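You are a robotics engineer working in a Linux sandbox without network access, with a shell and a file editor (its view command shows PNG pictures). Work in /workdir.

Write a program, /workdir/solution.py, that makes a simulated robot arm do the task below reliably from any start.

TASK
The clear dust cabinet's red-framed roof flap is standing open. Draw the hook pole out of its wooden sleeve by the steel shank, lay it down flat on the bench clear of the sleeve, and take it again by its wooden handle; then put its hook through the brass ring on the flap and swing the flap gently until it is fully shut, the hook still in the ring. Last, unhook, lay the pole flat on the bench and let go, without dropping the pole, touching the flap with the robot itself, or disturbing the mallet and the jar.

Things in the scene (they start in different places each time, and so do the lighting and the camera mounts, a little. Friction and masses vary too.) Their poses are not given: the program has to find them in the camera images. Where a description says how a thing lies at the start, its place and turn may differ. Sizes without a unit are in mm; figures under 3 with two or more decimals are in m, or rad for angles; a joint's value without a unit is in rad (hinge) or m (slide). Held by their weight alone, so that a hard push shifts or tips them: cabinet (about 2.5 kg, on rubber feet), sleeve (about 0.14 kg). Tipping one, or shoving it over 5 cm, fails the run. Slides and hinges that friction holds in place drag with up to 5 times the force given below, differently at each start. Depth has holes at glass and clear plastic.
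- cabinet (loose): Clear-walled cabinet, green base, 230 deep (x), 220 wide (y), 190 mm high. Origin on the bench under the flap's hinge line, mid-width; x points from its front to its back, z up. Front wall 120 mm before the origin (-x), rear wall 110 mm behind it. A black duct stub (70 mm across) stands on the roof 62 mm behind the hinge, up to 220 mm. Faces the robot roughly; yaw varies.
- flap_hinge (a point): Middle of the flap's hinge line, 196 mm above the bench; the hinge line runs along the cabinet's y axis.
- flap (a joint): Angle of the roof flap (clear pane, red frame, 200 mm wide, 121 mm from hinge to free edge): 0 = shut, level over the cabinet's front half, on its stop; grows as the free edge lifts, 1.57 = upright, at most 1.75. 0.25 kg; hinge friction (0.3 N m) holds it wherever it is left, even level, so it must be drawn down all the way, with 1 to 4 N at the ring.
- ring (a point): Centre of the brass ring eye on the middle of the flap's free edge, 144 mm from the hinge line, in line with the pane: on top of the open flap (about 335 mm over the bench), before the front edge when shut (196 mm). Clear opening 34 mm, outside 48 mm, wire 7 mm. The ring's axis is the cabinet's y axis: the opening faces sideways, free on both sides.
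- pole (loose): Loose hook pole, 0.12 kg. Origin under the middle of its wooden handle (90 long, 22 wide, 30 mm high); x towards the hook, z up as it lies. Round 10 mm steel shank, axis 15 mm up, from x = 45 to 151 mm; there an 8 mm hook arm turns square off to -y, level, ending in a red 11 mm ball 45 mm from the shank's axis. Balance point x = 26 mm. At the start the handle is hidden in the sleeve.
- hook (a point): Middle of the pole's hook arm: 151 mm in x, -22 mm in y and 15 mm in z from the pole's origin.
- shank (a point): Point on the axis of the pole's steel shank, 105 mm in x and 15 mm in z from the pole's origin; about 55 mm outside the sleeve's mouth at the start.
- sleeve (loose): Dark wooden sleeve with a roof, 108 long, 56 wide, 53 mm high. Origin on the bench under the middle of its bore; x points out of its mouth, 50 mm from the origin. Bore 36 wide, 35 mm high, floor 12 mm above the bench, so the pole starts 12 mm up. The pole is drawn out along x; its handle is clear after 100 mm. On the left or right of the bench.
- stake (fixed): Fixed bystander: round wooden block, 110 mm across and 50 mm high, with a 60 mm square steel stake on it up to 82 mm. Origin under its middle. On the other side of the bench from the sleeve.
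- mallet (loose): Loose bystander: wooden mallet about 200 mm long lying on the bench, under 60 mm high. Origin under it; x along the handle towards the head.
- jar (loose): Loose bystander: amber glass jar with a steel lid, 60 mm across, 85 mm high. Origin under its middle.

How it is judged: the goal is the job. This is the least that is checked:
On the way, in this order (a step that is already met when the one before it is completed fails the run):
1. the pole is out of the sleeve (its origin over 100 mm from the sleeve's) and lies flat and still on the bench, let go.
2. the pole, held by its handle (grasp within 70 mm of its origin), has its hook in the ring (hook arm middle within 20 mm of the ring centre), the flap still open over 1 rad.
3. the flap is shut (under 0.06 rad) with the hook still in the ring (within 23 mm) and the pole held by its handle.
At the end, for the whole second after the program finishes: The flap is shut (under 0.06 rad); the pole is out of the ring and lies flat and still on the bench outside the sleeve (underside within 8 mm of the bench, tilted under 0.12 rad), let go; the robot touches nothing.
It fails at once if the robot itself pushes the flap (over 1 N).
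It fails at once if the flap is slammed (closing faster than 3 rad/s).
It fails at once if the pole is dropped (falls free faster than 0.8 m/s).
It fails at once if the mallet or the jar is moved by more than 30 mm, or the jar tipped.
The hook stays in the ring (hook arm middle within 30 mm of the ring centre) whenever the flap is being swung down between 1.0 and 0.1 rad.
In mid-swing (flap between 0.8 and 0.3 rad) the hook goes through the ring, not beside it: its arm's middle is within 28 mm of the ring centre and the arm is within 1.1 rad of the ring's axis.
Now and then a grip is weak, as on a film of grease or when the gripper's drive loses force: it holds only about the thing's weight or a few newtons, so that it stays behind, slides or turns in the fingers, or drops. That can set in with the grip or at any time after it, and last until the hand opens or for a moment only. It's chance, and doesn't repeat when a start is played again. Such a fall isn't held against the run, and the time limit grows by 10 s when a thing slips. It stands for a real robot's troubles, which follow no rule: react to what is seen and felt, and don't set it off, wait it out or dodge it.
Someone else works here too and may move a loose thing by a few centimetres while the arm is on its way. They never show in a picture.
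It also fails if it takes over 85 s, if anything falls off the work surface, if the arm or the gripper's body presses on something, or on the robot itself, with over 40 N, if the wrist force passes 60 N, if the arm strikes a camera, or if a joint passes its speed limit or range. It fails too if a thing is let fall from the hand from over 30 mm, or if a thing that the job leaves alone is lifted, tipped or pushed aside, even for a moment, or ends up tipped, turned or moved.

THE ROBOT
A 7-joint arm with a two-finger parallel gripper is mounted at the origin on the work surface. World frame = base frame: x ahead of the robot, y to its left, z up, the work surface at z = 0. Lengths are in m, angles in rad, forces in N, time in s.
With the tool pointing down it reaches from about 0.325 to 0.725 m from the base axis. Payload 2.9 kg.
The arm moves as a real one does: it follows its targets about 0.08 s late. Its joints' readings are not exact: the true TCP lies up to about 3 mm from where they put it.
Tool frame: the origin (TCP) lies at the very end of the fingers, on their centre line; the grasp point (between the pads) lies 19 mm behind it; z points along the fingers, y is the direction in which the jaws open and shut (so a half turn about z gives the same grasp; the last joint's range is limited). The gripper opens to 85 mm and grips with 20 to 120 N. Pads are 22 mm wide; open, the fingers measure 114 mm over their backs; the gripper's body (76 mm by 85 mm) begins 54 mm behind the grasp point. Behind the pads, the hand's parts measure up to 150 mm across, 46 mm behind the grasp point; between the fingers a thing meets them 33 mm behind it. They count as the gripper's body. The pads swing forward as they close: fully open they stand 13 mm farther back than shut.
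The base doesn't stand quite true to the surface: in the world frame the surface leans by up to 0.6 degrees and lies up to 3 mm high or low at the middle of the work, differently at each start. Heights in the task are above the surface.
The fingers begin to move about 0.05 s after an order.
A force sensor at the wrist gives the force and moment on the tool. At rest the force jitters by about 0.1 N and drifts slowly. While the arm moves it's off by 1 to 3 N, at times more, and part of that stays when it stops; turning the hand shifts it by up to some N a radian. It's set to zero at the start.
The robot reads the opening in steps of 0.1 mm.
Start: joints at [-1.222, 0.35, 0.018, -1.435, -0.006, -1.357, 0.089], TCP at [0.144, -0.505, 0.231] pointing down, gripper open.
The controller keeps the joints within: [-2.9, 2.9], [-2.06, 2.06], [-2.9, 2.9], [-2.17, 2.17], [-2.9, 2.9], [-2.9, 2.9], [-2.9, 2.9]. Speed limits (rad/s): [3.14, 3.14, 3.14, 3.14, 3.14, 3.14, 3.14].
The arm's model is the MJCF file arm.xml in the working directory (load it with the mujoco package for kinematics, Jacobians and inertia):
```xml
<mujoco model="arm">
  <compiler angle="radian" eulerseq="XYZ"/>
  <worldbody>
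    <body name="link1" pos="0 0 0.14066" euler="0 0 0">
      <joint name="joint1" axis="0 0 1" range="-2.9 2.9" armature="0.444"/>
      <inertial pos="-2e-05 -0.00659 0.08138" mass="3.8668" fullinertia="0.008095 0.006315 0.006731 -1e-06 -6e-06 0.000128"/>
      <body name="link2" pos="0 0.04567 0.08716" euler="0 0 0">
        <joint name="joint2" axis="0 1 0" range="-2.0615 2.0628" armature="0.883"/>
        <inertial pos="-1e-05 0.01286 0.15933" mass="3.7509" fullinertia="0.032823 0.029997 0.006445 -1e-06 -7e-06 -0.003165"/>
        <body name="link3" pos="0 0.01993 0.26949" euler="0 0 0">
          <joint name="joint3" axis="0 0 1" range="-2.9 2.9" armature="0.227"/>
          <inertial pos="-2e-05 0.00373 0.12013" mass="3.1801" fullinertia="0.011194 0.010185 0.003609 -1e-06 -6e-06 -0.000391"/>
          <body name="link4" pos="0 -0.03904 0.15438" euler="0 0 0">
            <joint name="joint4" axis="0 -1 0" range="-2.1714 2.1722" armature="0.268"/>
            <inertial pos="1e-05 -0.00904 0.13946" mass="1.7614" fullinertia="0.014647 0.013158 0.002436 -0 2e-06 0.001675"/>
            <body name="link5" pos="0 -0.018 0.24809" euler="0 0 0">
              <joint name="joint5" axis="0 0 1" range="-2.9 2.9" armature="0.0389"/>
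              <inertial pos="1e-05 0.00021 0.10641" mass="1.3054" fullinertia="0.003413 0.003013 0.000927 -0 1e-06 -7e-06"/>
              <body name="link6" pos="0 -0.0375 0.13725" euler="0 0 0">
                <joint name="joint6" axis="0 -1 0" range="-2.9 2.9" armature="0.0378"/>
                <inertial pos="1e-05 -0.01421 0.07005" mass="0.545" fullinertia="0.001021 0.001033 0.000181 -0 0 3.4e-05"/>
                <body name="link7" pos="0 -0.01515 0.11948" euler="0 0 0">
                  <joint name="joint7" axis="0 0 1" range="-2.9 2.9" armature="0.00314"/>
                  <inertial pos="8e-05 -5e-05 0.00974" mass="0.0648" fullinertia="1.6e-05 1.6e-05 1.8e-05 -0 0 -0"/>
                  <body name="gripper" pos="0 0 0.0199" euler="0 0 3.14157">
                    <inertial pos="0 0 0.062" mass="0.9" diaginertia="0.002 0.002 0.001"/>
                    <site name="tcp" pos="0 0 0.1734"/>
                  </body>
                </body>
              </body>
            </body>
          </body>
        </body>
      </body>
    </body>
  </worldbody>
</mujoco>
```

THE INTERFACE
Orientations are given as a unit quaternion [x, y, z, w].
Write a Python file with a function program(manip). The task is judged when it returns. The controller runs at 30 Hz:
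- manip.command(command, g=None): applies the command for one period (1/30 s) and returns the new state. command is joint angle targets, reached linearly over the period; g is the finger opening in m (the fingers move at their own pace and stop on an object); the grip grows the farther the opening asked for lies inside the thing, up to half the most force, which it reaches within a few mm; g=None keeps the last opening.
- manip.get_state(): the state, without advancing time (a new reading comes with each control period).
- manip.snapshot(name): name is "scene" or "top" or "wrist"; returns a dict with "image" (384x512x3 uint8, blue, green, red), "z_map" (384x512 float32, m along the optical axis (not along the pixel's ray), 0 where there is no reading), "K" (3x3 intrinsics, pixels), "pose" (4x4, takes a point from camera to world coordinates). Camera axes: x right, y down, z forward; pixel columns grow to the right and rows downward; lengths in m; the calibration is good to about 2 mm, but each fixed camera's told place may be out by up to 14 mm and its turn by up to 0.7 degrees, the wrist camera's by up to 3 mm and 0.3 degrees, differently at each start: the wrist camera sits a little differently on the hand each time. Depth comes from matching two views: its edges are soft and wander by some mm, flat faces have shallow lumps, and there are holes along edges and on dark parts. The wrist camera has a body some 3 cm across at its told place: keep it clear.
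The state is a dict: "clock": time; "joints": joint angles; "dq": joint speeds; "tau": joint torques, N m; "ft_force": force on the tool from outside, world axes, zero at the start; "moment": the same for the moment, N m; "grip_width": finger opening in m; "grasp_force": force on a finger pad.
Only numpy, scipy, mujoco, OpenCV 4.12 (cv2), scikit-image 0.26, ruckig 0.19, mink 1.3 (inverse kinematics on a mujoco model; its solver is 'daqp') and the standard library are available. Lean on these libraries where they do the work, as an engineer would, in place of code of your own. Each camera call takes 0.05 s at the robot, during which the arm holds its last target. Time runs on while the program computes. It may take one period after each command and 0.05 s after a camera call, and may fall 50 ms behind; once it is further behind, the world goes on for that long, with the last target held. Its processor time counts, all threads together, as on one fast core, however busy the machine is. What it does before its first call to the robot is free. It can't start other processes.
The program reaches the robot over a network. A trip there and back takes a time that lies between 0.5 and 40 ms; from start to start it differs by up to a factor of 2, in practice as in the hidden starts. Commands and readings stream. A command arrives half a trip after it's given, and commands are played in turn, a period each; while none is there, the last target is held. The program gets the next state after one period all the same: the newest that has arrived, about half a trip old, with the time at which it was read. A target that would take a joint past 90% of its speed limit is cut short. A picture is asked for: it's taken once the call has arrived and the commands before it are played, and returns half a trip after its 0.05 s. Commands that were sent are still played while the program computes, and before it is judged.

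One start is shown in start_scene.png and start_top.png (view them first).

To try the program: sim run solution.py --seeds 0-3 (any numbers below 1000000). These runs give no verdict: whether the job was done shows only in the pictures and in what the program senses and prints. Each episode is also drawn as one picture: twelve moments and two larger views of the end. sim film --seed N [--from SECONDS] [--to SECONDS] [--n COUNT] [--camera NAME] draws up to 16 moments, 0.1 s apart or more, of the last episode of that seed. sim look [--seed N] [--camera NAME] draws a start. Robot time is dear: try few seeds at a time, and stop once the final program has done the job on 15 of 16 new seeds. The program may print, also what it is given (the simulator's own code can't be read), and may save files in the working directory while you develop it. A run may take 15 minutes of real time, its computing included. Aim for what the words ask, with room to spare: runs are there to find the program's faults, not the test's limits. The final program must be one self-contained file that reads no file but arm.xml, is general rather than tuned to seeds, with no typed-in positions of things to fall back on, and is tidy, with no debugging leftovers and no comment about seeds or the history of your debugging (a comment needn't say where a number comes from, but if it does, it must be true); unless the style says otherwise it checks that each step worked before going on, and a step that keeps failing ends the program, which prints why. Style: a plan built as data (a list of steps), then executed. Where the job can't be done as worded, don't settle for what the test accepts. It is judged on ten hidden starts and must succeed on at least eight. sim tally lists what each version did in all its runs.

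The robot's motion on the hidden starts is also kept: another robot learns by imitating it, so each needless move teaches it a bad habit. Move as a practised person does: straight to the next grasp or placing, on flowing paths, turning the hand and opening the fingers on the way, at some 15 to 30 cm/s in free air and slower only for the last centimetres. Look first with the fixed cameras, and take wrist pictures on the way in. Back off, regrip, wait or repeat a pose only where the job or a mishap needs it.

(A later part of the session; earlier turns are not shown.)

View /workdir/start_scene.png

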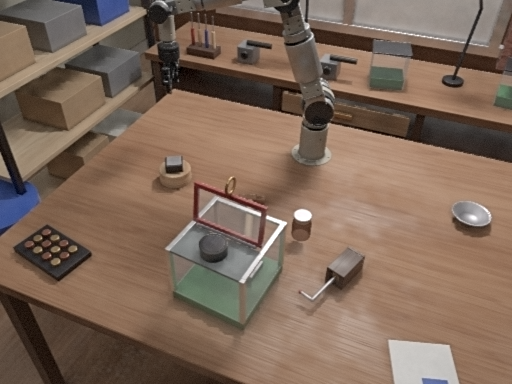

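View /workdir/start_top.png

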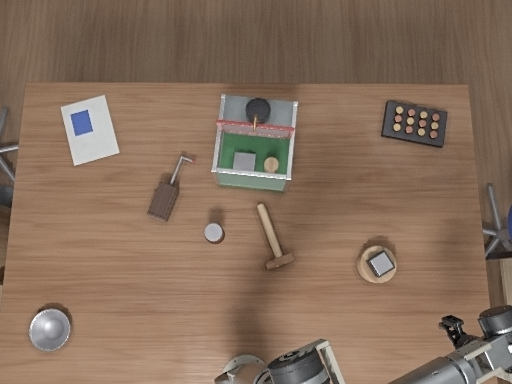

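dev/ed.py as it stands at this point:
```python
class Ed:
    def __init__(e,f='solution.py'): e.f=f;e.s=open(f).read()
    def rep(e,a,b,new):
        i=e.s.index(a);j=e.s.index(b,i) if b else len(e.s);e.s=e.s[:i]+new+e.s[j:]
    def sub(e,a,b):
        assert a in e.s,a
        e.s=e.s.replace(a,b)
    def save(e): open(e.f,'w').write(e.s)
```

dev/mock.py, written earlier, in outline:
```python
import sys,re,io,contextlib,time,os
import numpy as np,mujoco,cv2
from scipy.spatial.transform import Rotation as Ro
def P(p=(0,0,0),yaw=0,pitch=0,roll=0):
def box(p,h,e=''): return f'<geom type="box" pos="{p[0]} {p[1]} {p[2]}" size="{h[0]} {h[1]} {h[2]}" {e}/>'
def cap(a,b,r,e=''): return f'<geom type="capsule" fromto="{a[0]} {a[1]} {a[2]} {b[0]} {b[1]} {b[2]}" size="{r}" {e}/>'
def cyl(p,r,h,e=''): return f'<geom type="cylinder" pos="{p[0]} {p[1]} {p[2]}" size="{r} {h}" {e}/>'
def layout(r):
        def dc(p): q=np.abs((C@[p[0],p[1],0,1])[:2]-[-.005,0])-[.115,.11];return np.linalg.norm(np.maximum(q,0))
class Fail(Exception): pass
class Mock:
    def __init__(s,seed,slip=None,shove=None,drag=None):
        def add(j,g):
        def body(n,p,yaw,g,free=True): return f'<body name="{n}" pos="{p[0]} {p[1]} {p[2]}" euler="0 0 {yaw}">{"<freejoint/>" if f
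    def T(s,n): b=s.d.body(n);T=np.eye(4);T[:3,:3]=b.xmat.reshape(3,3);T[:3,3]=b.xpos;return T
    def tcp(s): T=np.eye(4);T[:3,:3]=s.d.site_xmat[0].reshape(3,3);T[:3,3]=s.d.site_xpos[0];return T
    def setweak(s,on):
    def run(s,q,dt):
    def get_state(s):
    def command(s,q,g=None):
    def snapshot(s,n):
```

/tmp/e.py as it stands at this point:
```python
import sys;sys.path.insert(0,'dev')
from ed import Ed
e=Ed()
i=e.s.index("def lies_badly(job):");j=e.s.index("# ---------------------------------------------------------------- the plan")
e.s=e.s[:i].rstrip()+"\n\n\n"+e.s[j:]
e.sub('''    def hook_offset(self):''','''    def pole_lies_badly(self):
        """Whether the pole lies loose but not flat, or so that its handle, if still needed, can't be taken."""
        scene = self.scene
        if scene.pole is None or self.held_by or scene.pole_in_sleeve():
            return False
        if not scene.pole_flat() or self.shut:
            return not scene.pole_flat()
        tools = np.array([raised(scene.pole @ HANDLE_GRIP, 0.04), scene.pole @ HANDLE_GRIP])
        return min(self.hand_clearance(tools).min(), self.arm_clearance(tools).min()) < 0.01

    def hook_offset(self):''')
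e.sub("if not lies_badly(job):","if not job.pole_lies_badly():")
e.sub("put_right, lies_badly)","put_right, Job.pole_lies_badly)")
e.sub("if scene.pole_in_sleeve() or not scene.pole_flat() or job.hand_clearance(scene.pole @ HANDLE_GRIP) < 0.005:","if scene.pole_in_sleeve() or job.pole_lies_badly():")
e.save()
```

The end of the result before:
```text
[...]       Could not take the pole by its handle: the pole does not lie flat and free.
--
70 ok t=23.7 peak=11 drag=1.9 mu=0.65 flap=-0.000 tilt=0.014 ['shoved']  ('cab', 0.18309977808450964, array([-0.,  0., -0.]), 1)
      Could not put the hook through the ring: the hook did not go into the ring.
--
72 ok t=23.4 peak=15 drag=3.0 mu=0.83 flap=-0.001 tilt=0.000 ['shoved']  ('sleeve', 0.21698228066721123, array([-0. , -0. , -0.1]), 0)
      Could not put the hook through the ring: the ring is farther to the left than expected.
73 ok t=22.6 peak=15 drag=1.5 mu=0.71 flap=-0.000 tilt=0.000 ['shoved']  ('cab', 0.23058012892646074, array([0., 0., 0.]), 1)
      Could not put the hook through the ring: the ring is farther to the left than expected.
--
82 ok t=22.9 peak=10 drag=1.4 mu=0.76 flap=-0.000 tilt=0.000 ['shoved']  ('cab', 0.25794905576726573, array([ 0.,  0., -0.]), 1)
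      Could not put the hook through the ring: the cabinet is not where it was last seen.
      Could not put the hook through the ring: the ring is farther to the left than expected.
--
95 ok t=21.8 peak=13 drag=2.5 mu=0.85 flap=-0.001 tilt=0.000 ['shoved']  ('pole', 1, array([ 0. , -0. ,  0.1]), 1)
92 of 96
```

```bash
cd /workdir && for i in 17 35 38 53; do python dev/mock.py shove $i | head -26 | tail -22; done
```

```text
  4.24 pole [379.5 288.1  11.1] h 12.1 ypr [-4.  -0.2  0.1] moved 1.0
5.23 draw the pole out
  6.19 grip at [82.4 -2.3  6.9] rpy deg [0.4 0.4 0.5] shift 2.1
6.19 lay the pole on the bench
7.69 take the pole by its handle
  8.45 pole [509.3 242.6  -0.7] h 0.1 ypr [38.7 -0.1 -0.2] moved 61.2
Could not take the pole by its handle: the pole does not lie flat and free.
8.59 find the pole
  9.65 pole [508.5 244.   -0.8] h -0.0 ypr [38.  -0.2 -0.2] moved 1.0
9.65 take the pole by its handle
  10.54 pole [508.2 244.4  -0.7] h -0.1 ypr [37.9 -0.2  0. ] moved 0.5
Could not take the pole by its handle: the pole does not lie flat and free.
10.67 find the pole
  11.74 pole [508.9 244.   -0.9] h -0.1 ypr [37.9 -0.2 -0. ] moved 0.7
11.74 take the pole by its handle
  12.63 pole [508.  244.7  -0.7] h -0.1 ypr [37.7 -0.2  0.3] moved 0.9
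Could not take the pole by its handle: the pole does not lie flat and free.
12.76 find the pole
  13.83 pole [508.6 244.1  -0.8] h -0.1 ypr [38.2 -0.1  0. ] moved 1.2
13.83 take the pole by its handle
  14.71 pole [508.5 244.3  -0.6] h -0.0 ypr [38.1 -0.1 -0.1] moved 0.3
Giving up after 4 tries to take the pole by its handle: the pole does not lie flat and free.
  2.81 pole [ 359.6 -197.8   10.4] h 11.7 ypr [-2.8  0.1 -0.1] moved 2.2
3.80 draw the pole out
  4.99 grip at [82.2 -0.5  7.5] rpy deg [7.6 0.3 0.4] shift 1.1
4.99 lay the pole on the bench
6.33 take the pole by its handle
  7.12 pole [ 492.7 -285.5   -0.8] h -0.0 ypr [-19.8   0.1   0.1] moved 24.5
Could not take the pole by its handle: the pole does not lie flat and free.
7.25 find the pole
  8.32 pole [ 492.7 -285.6   -1.8] h -0.1 ypr [-19.8   0.1   0.3] moved 0.4
8.32 take the pole by its handle
  9.21 pole [ 492.8 -285.6   -0.8] h 0.1 ypr [-19.8   0.1   0.4] moved 0.4
Could not take the pole by its handle: the pole does not lie flat and free.
9.34 find the pole
  10.41 pole [ 492.2 -286.2   -1.7] h 0.0 ypr [-19.6   0.1   0.2] moved 0.6
10.41 take the pole by its handle
  11.29 pole [ 493.  -285.9   -0.8] h 0.0 ypr [-19.6   0.1   0.6] moved 1.1
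Could not take the pole by its handle: the pole does not lie flat and free.
11.43 find the pole
  12.49 pole [ 492.3 -285.9   -1.9] h -0.2 ypr [-19.6   0.    0.1] moved 1.1
12.49 take the pole by its handle
  13.38 pole [ 492.6 -286.8   -0.8] h 0.0 ypr [-19.1   0.2   0.1] moved 1.4
Giving up after 4 tries to take the pole by its handle: the pole does not lie flat and free.
  4.31 pole [414.  250.2  10.6] h 11.7 ypr [15.6 -0.1  0.3] moved 1.3
5.30 draw the pole out
  6.23 grip at [82.6 -0.7  6.7] rpy deg [-0.5  0.3 -0.2] shift 1.1
6.23 lay the pole on the bench
7.49 take the pole by its handle
  8.29 pole [520.9 225.8  -0.5] h 0.2 ypr [31.2  0.1  0.1] moved 40.3
Could not take the pole by its handle: the pole does not lie flat and free.
8.42 find the pole
  9.49 pole [520.3 225.5  -1.2] h -0.0 ypr [31.5 -0.  -0.1] moved 1.3
9.49 take the pole by its handle
  10.37 pole [521.1 225.7  -0.6] h -0.0 ypr [31.6 -0.   0.1] moved 1.0
Could not take the pole by its handle: the pole does not lie flat and free.
10.51 find the pole
  11.54 pole [521.1 226.2  -1.2] h -0.1 ypr [31.3  0.   0.1] moved 0.7
11.54 take the pole by its handle
  12.43 pole [521.3 225.6  -0.6] h -0.0 ypr [31.4  0.  -0.1] moved 0.6
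Could not take the pole by its handle: the pole does not lie flat and free.
12.56 find the pole
  13.59 pole [521.2 226.   -1.3] h -0.2 ypr [31.3 -0.1  0.5] moved 0.8
13.59 take the pole by its handle
  14.48 pole [521.3 225.5  -0.6] h -0.1 ypr [31.5 -0.1  0.2] moved 0.6
Giving up after 4 tries to take the pole by its handle: the pole does not lie flat and free.
  2.64 pole [ 370.9 -321.4   11. ] h 11.3 ypr [ 1.  -0.2  0.2] moved 0.5
3.63 draw the pole out
  4.56 grip at [82.2 -1.2  6.7] rpy deg [-0.2  0.1 -0.3] shift 1.6
4.56 lay the pole on the bench
5.93 take the pole by its handle
  6.69 pole [ 495.8 -274.7    0.1] h 0.1 ypr [-17.8   0.1  -0.1] moved 34.5
Could not take the pole by its handle: the pole does not lie flat and free.
6.82 find the pole
  7.92 pole [ 495.3 -274.5   -0.4] h -0.1 ypr [-17.9  -0.1   1. ] moved 1.8
7.92 take the pole by its handle
  8.84 pole [ 495.9 -274.6   -0.1] h -0.1 ypr [-18.    0.1   0.2] moved 1.3
Could not take the pole by its handle: the pole does not lie flat and free.
8.97 find the pole
  10.04 pole [ 495.4 -274.5   -0.4] h -0.0 ypr [-17.9   0.1   0.4] moved 0.7
10.04 take the pole by its handle
  10.96 pole [ 495.1 -275.1   -0. ] h -0.1 ypr [-17.4   0.1   0.1] moved 1.3
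Could not take the pole by its handle: the pole does not lie flat and free.
11.09 find the pole
  12.16 pole [ 495.8 -275.4   -0.4] h -0.1 ypr [-17.5  -0.1   0.1] moved 1.1
12.16 take the pole by its handle
  13.08 pole [ 495.7 -275.1    0. ] h 0.1 ypr [-17.5   0.    0.5] moved 0.8
Giving up after 4 tries to take the pole by its handle: the pole does not lie flat and free.
```

```bash
cd /workdir && cat > /tmp/e.py <<'E'
import sys;sys.path.insert(0,'dev')
from ed import Ed
e=Ed()
e.sub("def pole_lies_badly(self):","def pole_lies_badly(self, room=0.015):")
e.sub("self.arm_clearance(tools).min()) < 0.01\n","self.arm_clearance(tools).min()) < room\n")
e.sub("if scene.pole_in_sleeve() or job.pole_lies_badly():","if scene.pole_in_sleeve() or job.pole_lies_badly(room=0.002):")
e.save()
E
python /tmp/e.py; cat > /tmp/pm.py <<'E'
import sys;sys.path.insert(0,'dev')
import mock
from multiprocessing import Pool
n=0
for x in Pool(4).imap(mock.episode,[(i,'shove',False) for i in range(2,240,3)]):
    n+=x[2]
    if not x[2] or 'Could' in x[0]: print(x[0][:600])
print(n,'of 80')
E
python /tmp/pm.py
```

```text
17 ok t=30.6 peak=18 drag=4.3 mu=0.70 flap=-0.001 tilt=0.000 ['shoved']  ('pole', 1, array([-0. ,  0. ,  0.1]), 1)
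      Could not take the pole by its handle: the pole does not lie flat and free.
53 ok t=30.1 peak=15 drag=3.2 mu=0.68 flap=-0.001 tilt=0.000 ['shoved']  ('pole', 1, array([-0. ,  0. ,  0.1]), 1)
      Could not take the pole by its handle: the pole does not lie flat and free.
56 ok t=38.2 peak=15 drag=4.4 mu=0.70 flap=-0.001 tilt=0.000 ['pad-world', 'shoved']  ('pole', 1, array([-0., -0., -0.]), 1)
      Could not take the pole by its handle: the pole does not lie flat and free.
65 ok t=26.2 peak=10 drag=1.1 mu=0.70 flap=-0.000 tilt=0.000 ['shoved']  ('pole', 1, array([-0. , -0. ,  0.1]), 1)
      Could not take the pole by its handle: the pole does not lie flat and free.
98 ok t=29.7 peak=15 drag=2.7 mu=0.68 flap=-0.001 tilt=0.000 ['shoved']  ('pole', 1, array([-0.,  0., -0.]), 1)
      Could not take the pole by its handle: the pole does not lie flat and free.
101 ok t=25.0 peak=20 drag=4.6 mu=0.89 flap=-0.001 tilt=0.000 ['shoved']  ('pole', 1, array([-0. ,  0. , -0.1]), 1)
      Could not take the pole by its handle: the pole does not lie flat and free.
107 ok t=30.9 peak=15 drag=3.4 mu=0.62 flap=-0.001 tilt=0.000 ['shoved']  ('pole', 1, array([-0. , -0. ,  0.1]), 1)
      Could not take the pole by its handle: the pole does not lie flat and free.
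149 ok t=29.9 peak=19 drag=4.1 mu=0.77 flap=-0.001 tilt=0.000 ['shoved']  ('pole', 1, array([-0. ,  0. , -0.1]), 1)
      Could not take the pole by its handle: the pole does not lie flat and free.
170 ok t=27.9 peak=15 drag=2.8 mu=0.76 flap=-0.001 tilt=0.000 ['shoved']  ('pole', 1, array([-0. ,  0. ,  0.1]), 1)
      Could not take the pole by its handle: the pole does not lie flat and free.
      Could not take the pole by its handle: the pole does not lie flat and free.
179 ok t=27.7 peak=23 drag=4.7 mu=0.59 flap=-0.001 tilt=0.000 ['shoved']  ('pole', 1, array([-0. ,  0. , -0.1]), 1)
      Could not take the pole by its handle: the pole does not lie flat and free.
      Detour lay the pole down 0.46/0.31
80 of 80
```

```bash
cd /workdir && python dev/mock.py plain 300-379 > /tmp/p.txt; grep -B1 -E "Could|FAIL| of " /tmp/p.txt | cut -c1-160; for m in "grease 0-39" "slip1 0-47" "drag5 0-15" "shove 96-167" "slip2 0-79"; do python dev/mock.py $m q | grep -E "^[0-9]" | cut -c1-170; done; python -m pyflakes solution.py; awk 'length>120{print FILENAME": "FNR": "length}' solution.py
```

```text
379 ok t=22.3 peak=16 drag=3.8 mu=0.72 flap=-0.001 tilt=0.000 []  
80 of 80
40 of 40
48 of 48
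16 of 16
72 of 72
1 FAIL force t=22.4 peak=64 drag=2.2 mu=0.75 flap=1.469 tilt=0.000 ['pad-sleeve'] [2, 'drive', 0.9, 2.8, 99.0] 
6 FAIL end stage 2 flat False pole [0.6 0.1 0.2] t=23.9 peak=9 drag=4.5 mu=0.62 flap=1.318 tilt=0.000 [] [2, 'drive', 1.3, 5.2, 99.0] 
7 FAIL end stage 1 flat False pole [0.5 0.1 0.1] t=22.3 peak=4 drag=3.0 mu=0.66 flap=1.510 tilt=0.000 [] [2, 'drive', 1.2, 2.2, 99.0] 
19 FAIL end stage 2 flat False pole [0.5 0.1 0.1] t=20.4 peak=10 drag=3.9 mu=0.69 flap=0.359 tilt=0.000 [] [2, 'grease', 1.1, 7.2, 99.0] 
28 FAIL end stage 1 flat False pole [0.6 0.  0.2] t=15.9 peak=1 drag=4.9 mu=0.72 flap=1.430 tilt=0.000 [] [2, 'grease', 1.0, 2.8, 99.0] 
41 FAIL end stage 2 flat False pole [0.6 0.1 0. ] t=18.0 peak=9 drag=3.4 mu=0.87 flap=0.965 tilt=0.000 [] [2, 'drive', 1.0, 6.2, 0.4] 
62 FAIL end stage 3 flat False pole [0.4 0.1 0. ] t=19.8 peak=13 drag=1.5 mu=0.71 flap=-0.000 tilt=0.000 [] [2, 'drive', 0.9, 7.9, 0.4] 
70 FAIL end stage 2 flat False pole [0.6 0.1 0.2] t=16.3 peak=3 drag=1.9 mu=0.65 flap=1.408 tilt=0.000 [] [2, 'grease', 1.4, 0.0, 99.0] 
73 FAIL end stage 2 flat False pole [0.5 0.  0.1] t=17.9 peak=3 drag=1.5 mu=0.71 flap=0.833 tilt=0.000 [] [2, 'grease', 1.2, 4.9, 0.4] 
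71 of 80
```

```bash
cd /workdir && md5sum solution.py && sim run solution.py --seeds 200-203 2>&1 | tee /tmp/f1.txt
```

```text
d8e9ac79a163c20a121350ed55c91cd7  solution.py
seed 200: ran (21.86 s, 0.05 s of it while the program computed)
  peaks (forces smoothed over 0.04 s; joint_speed as a share of its limit): {'wrist_N': 8.79, 'joint_speed': 0.61}
  printed:
    The flap is shut and the pole lies on the bench.
seed 201: ran (22.12 s)
  peaks (forces smoothed over 0.04 s; joint_speed as a share of its limit): {'wrist_N': 10.03, 'joint_speed': 0.63}
  printed:
    The flap is shut and the pole lies on the bench.
seed 202: ran (28.23 s, 0.17 s of it while the program computed)
  peaks (forces smoothed over 0.04 s; joint_speed as a share of its limit): {'wrist_N': 14.19, 'joint_speed': 0.64}
  printed:
    Could not put the hook through the ring: the grip went weak.
    Could not lay the pole down to regrip: the pole slipped out of the fingers.
    The flap is shut and the pole lies on the bench.
seed 203: ran (22.79 s, 0.06 s of it while the program computed)
  peaks (forces smoothed over 0.04 s; joint_speed as a share of its limit): {'wrist_N': 11.56, 'joint_speed': 0.64}
  printed:
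    The flap is shut and the pole lies on the bench.
seed 200 drawn, picture: /workdir/pics/film_33_200.png
seed 201 drawn, picture: /workdir/pics/film_33_201.png
seed 202 drawn, picture: /workdir/pics/film_33_202.png
seed 203 drawn, picture: /workdir/pics/film_33_203.png
4 run
```

View /workdir/pics/film_33_202.png

View /workdir/pics/film_33_200.png

View /workdir/pics/film_33_201.png

View /workdir/pics/film_33_203.png

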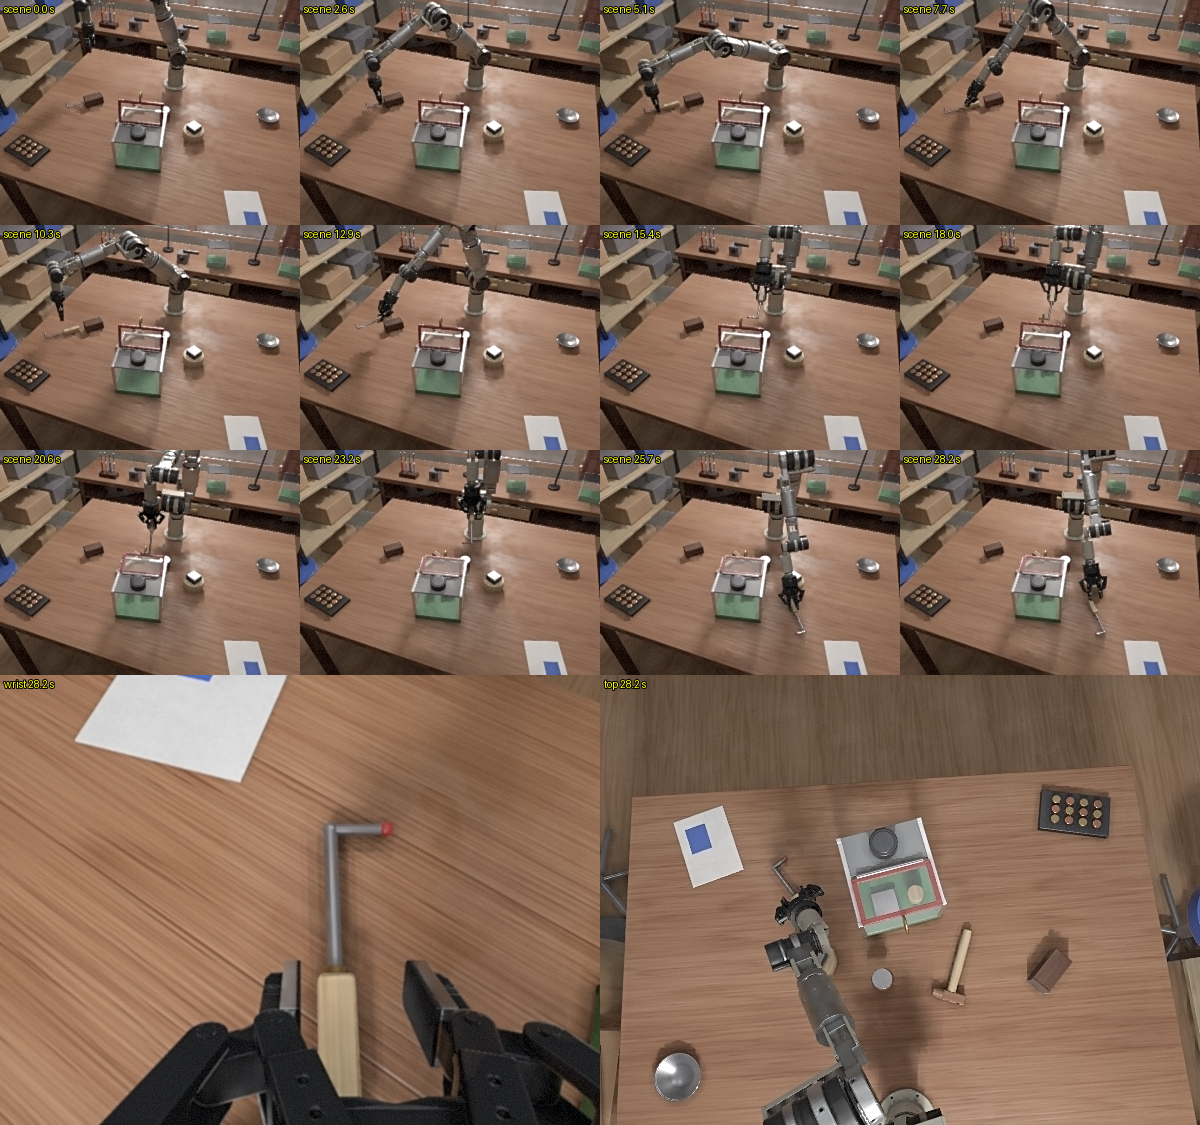

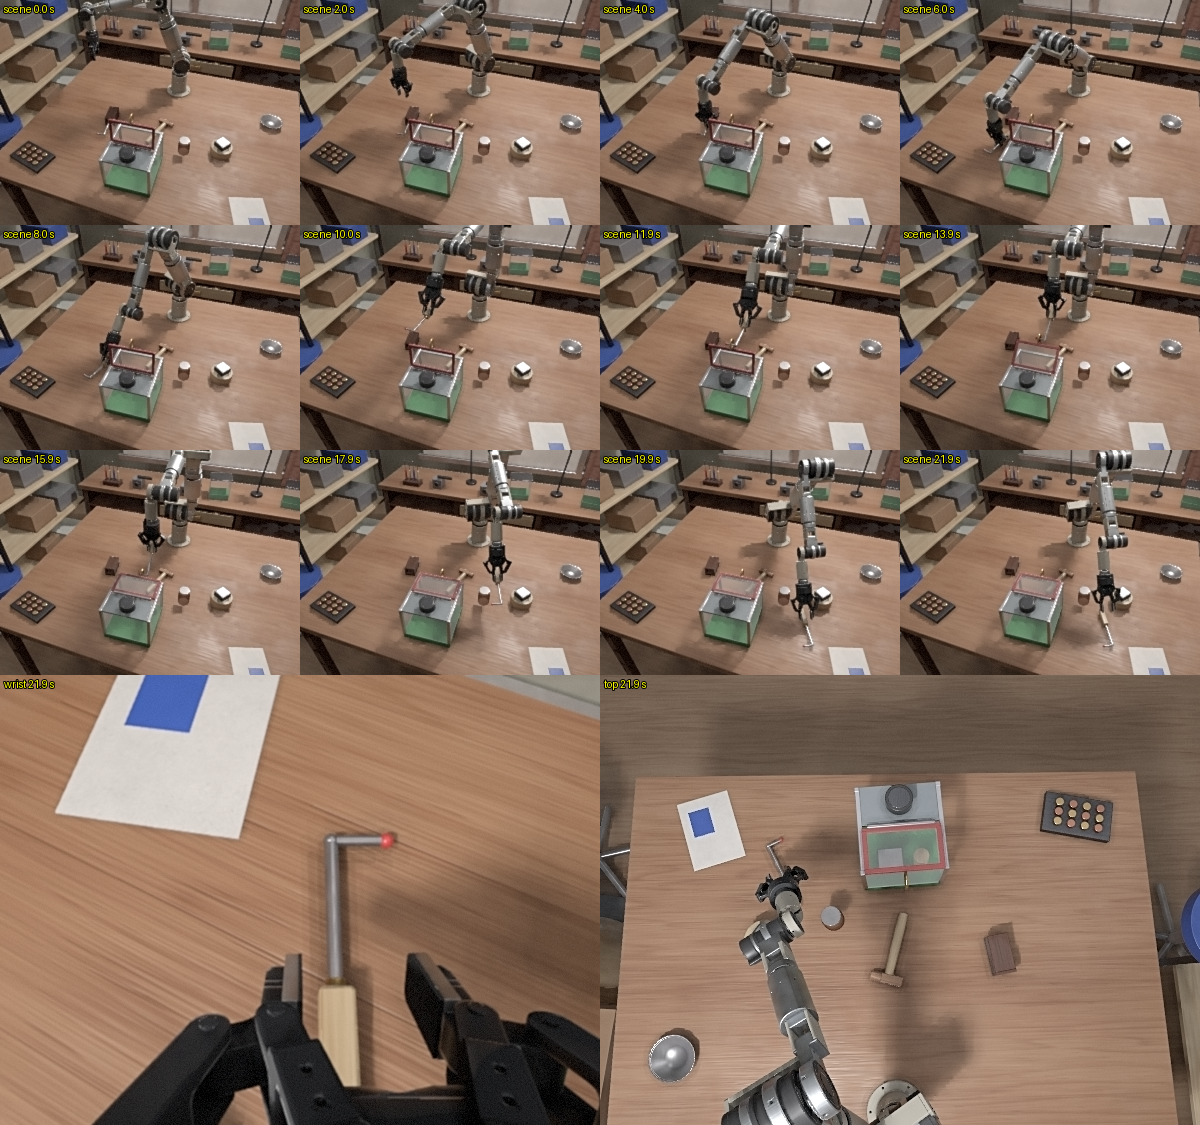

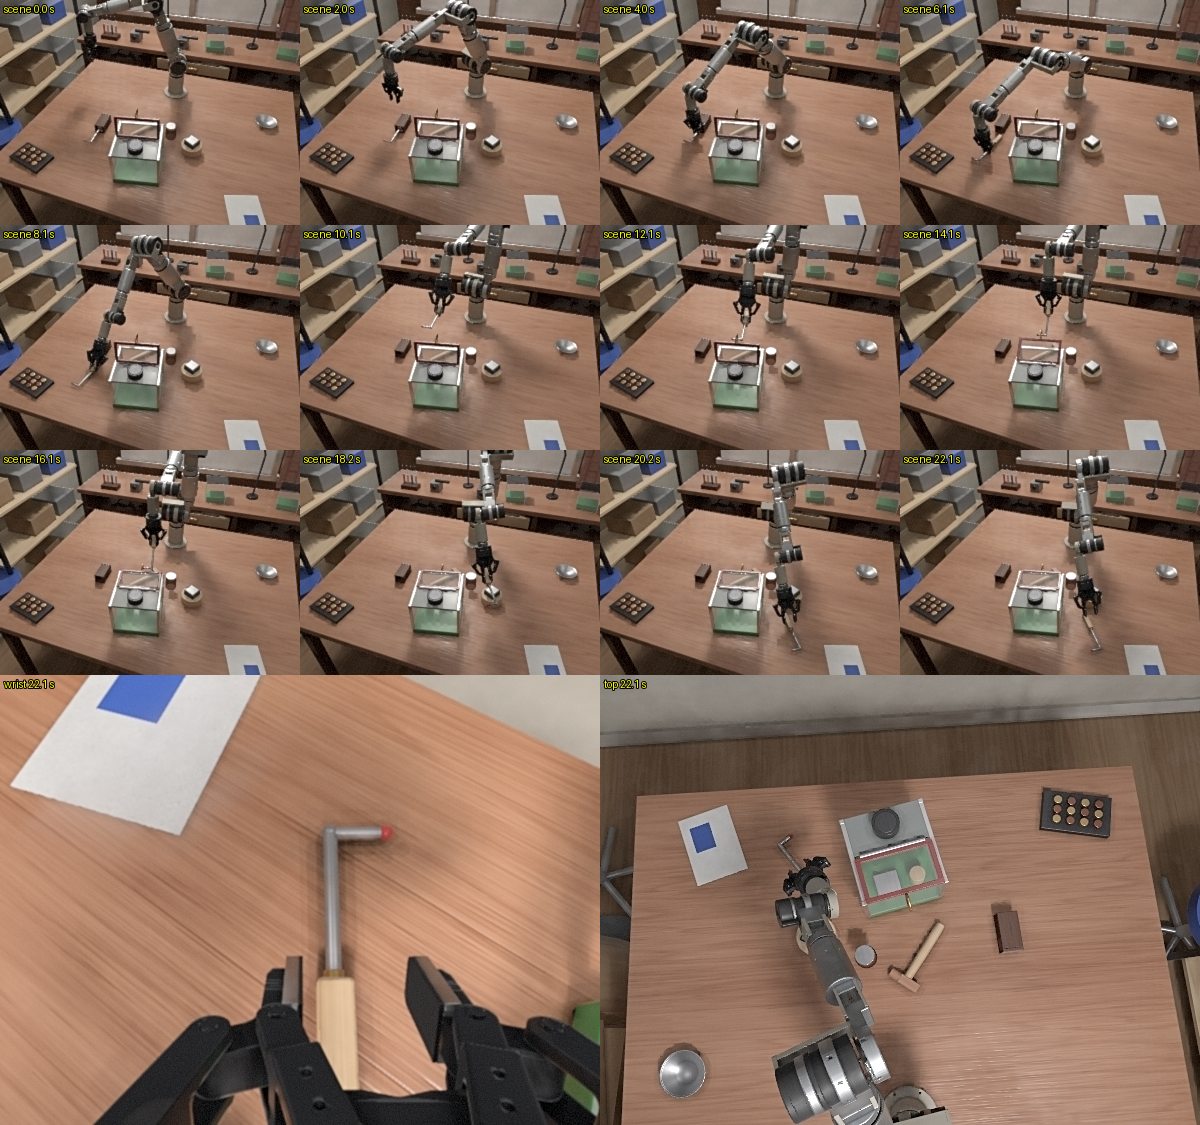

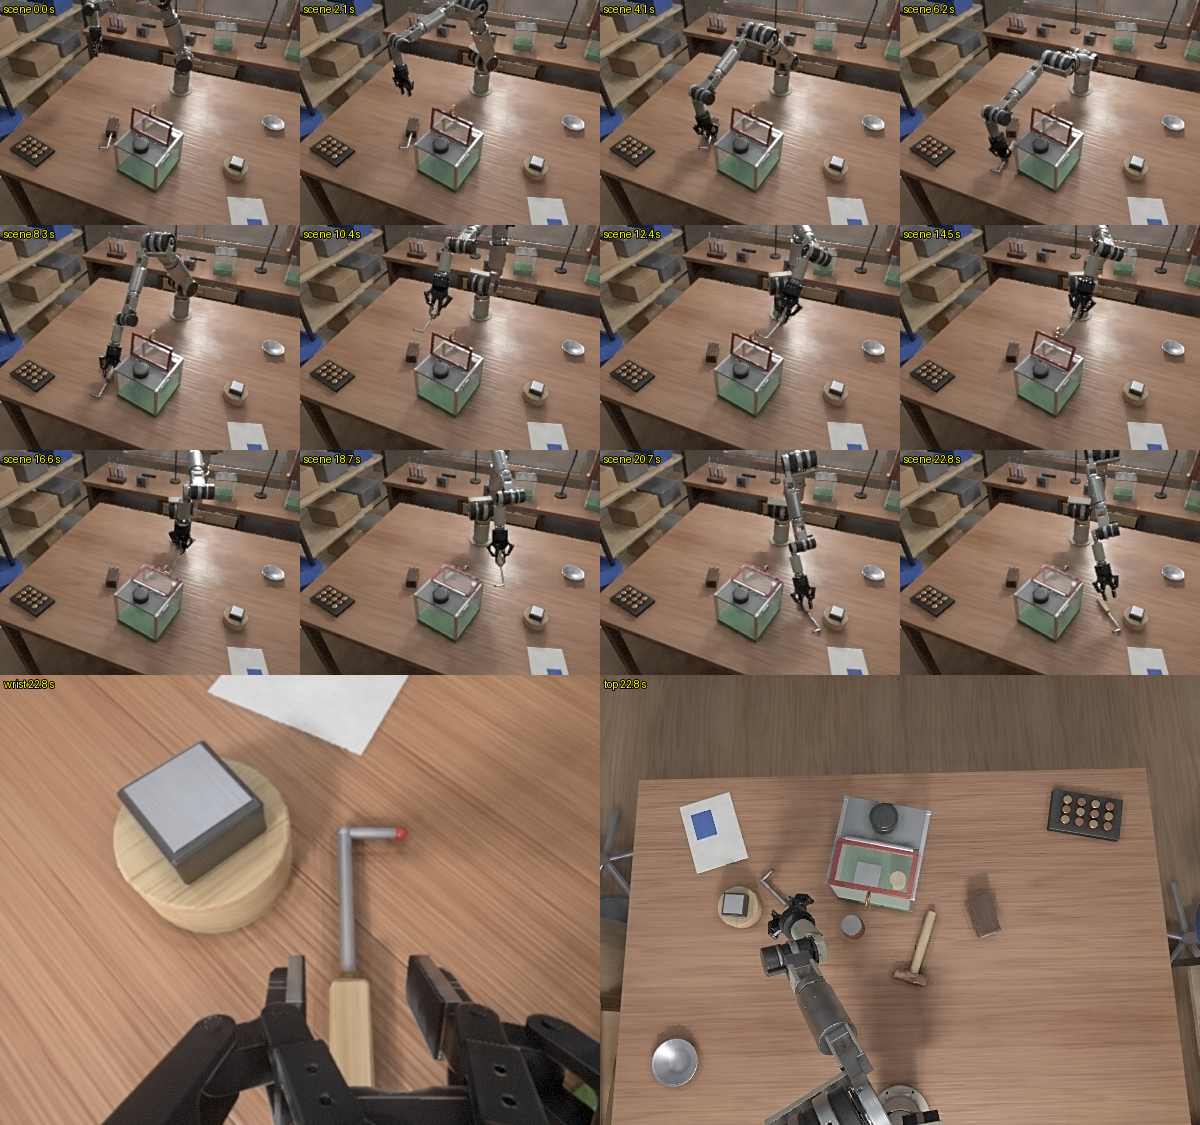

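```bash
cd /workdir && sim film --seed 202 --from 7.2 --to 12.5 --n 16 --camera wrist
```

```text
picture: /workdir/pics/part_0_202.png
```

View /workdir/pics/part_0_202.png

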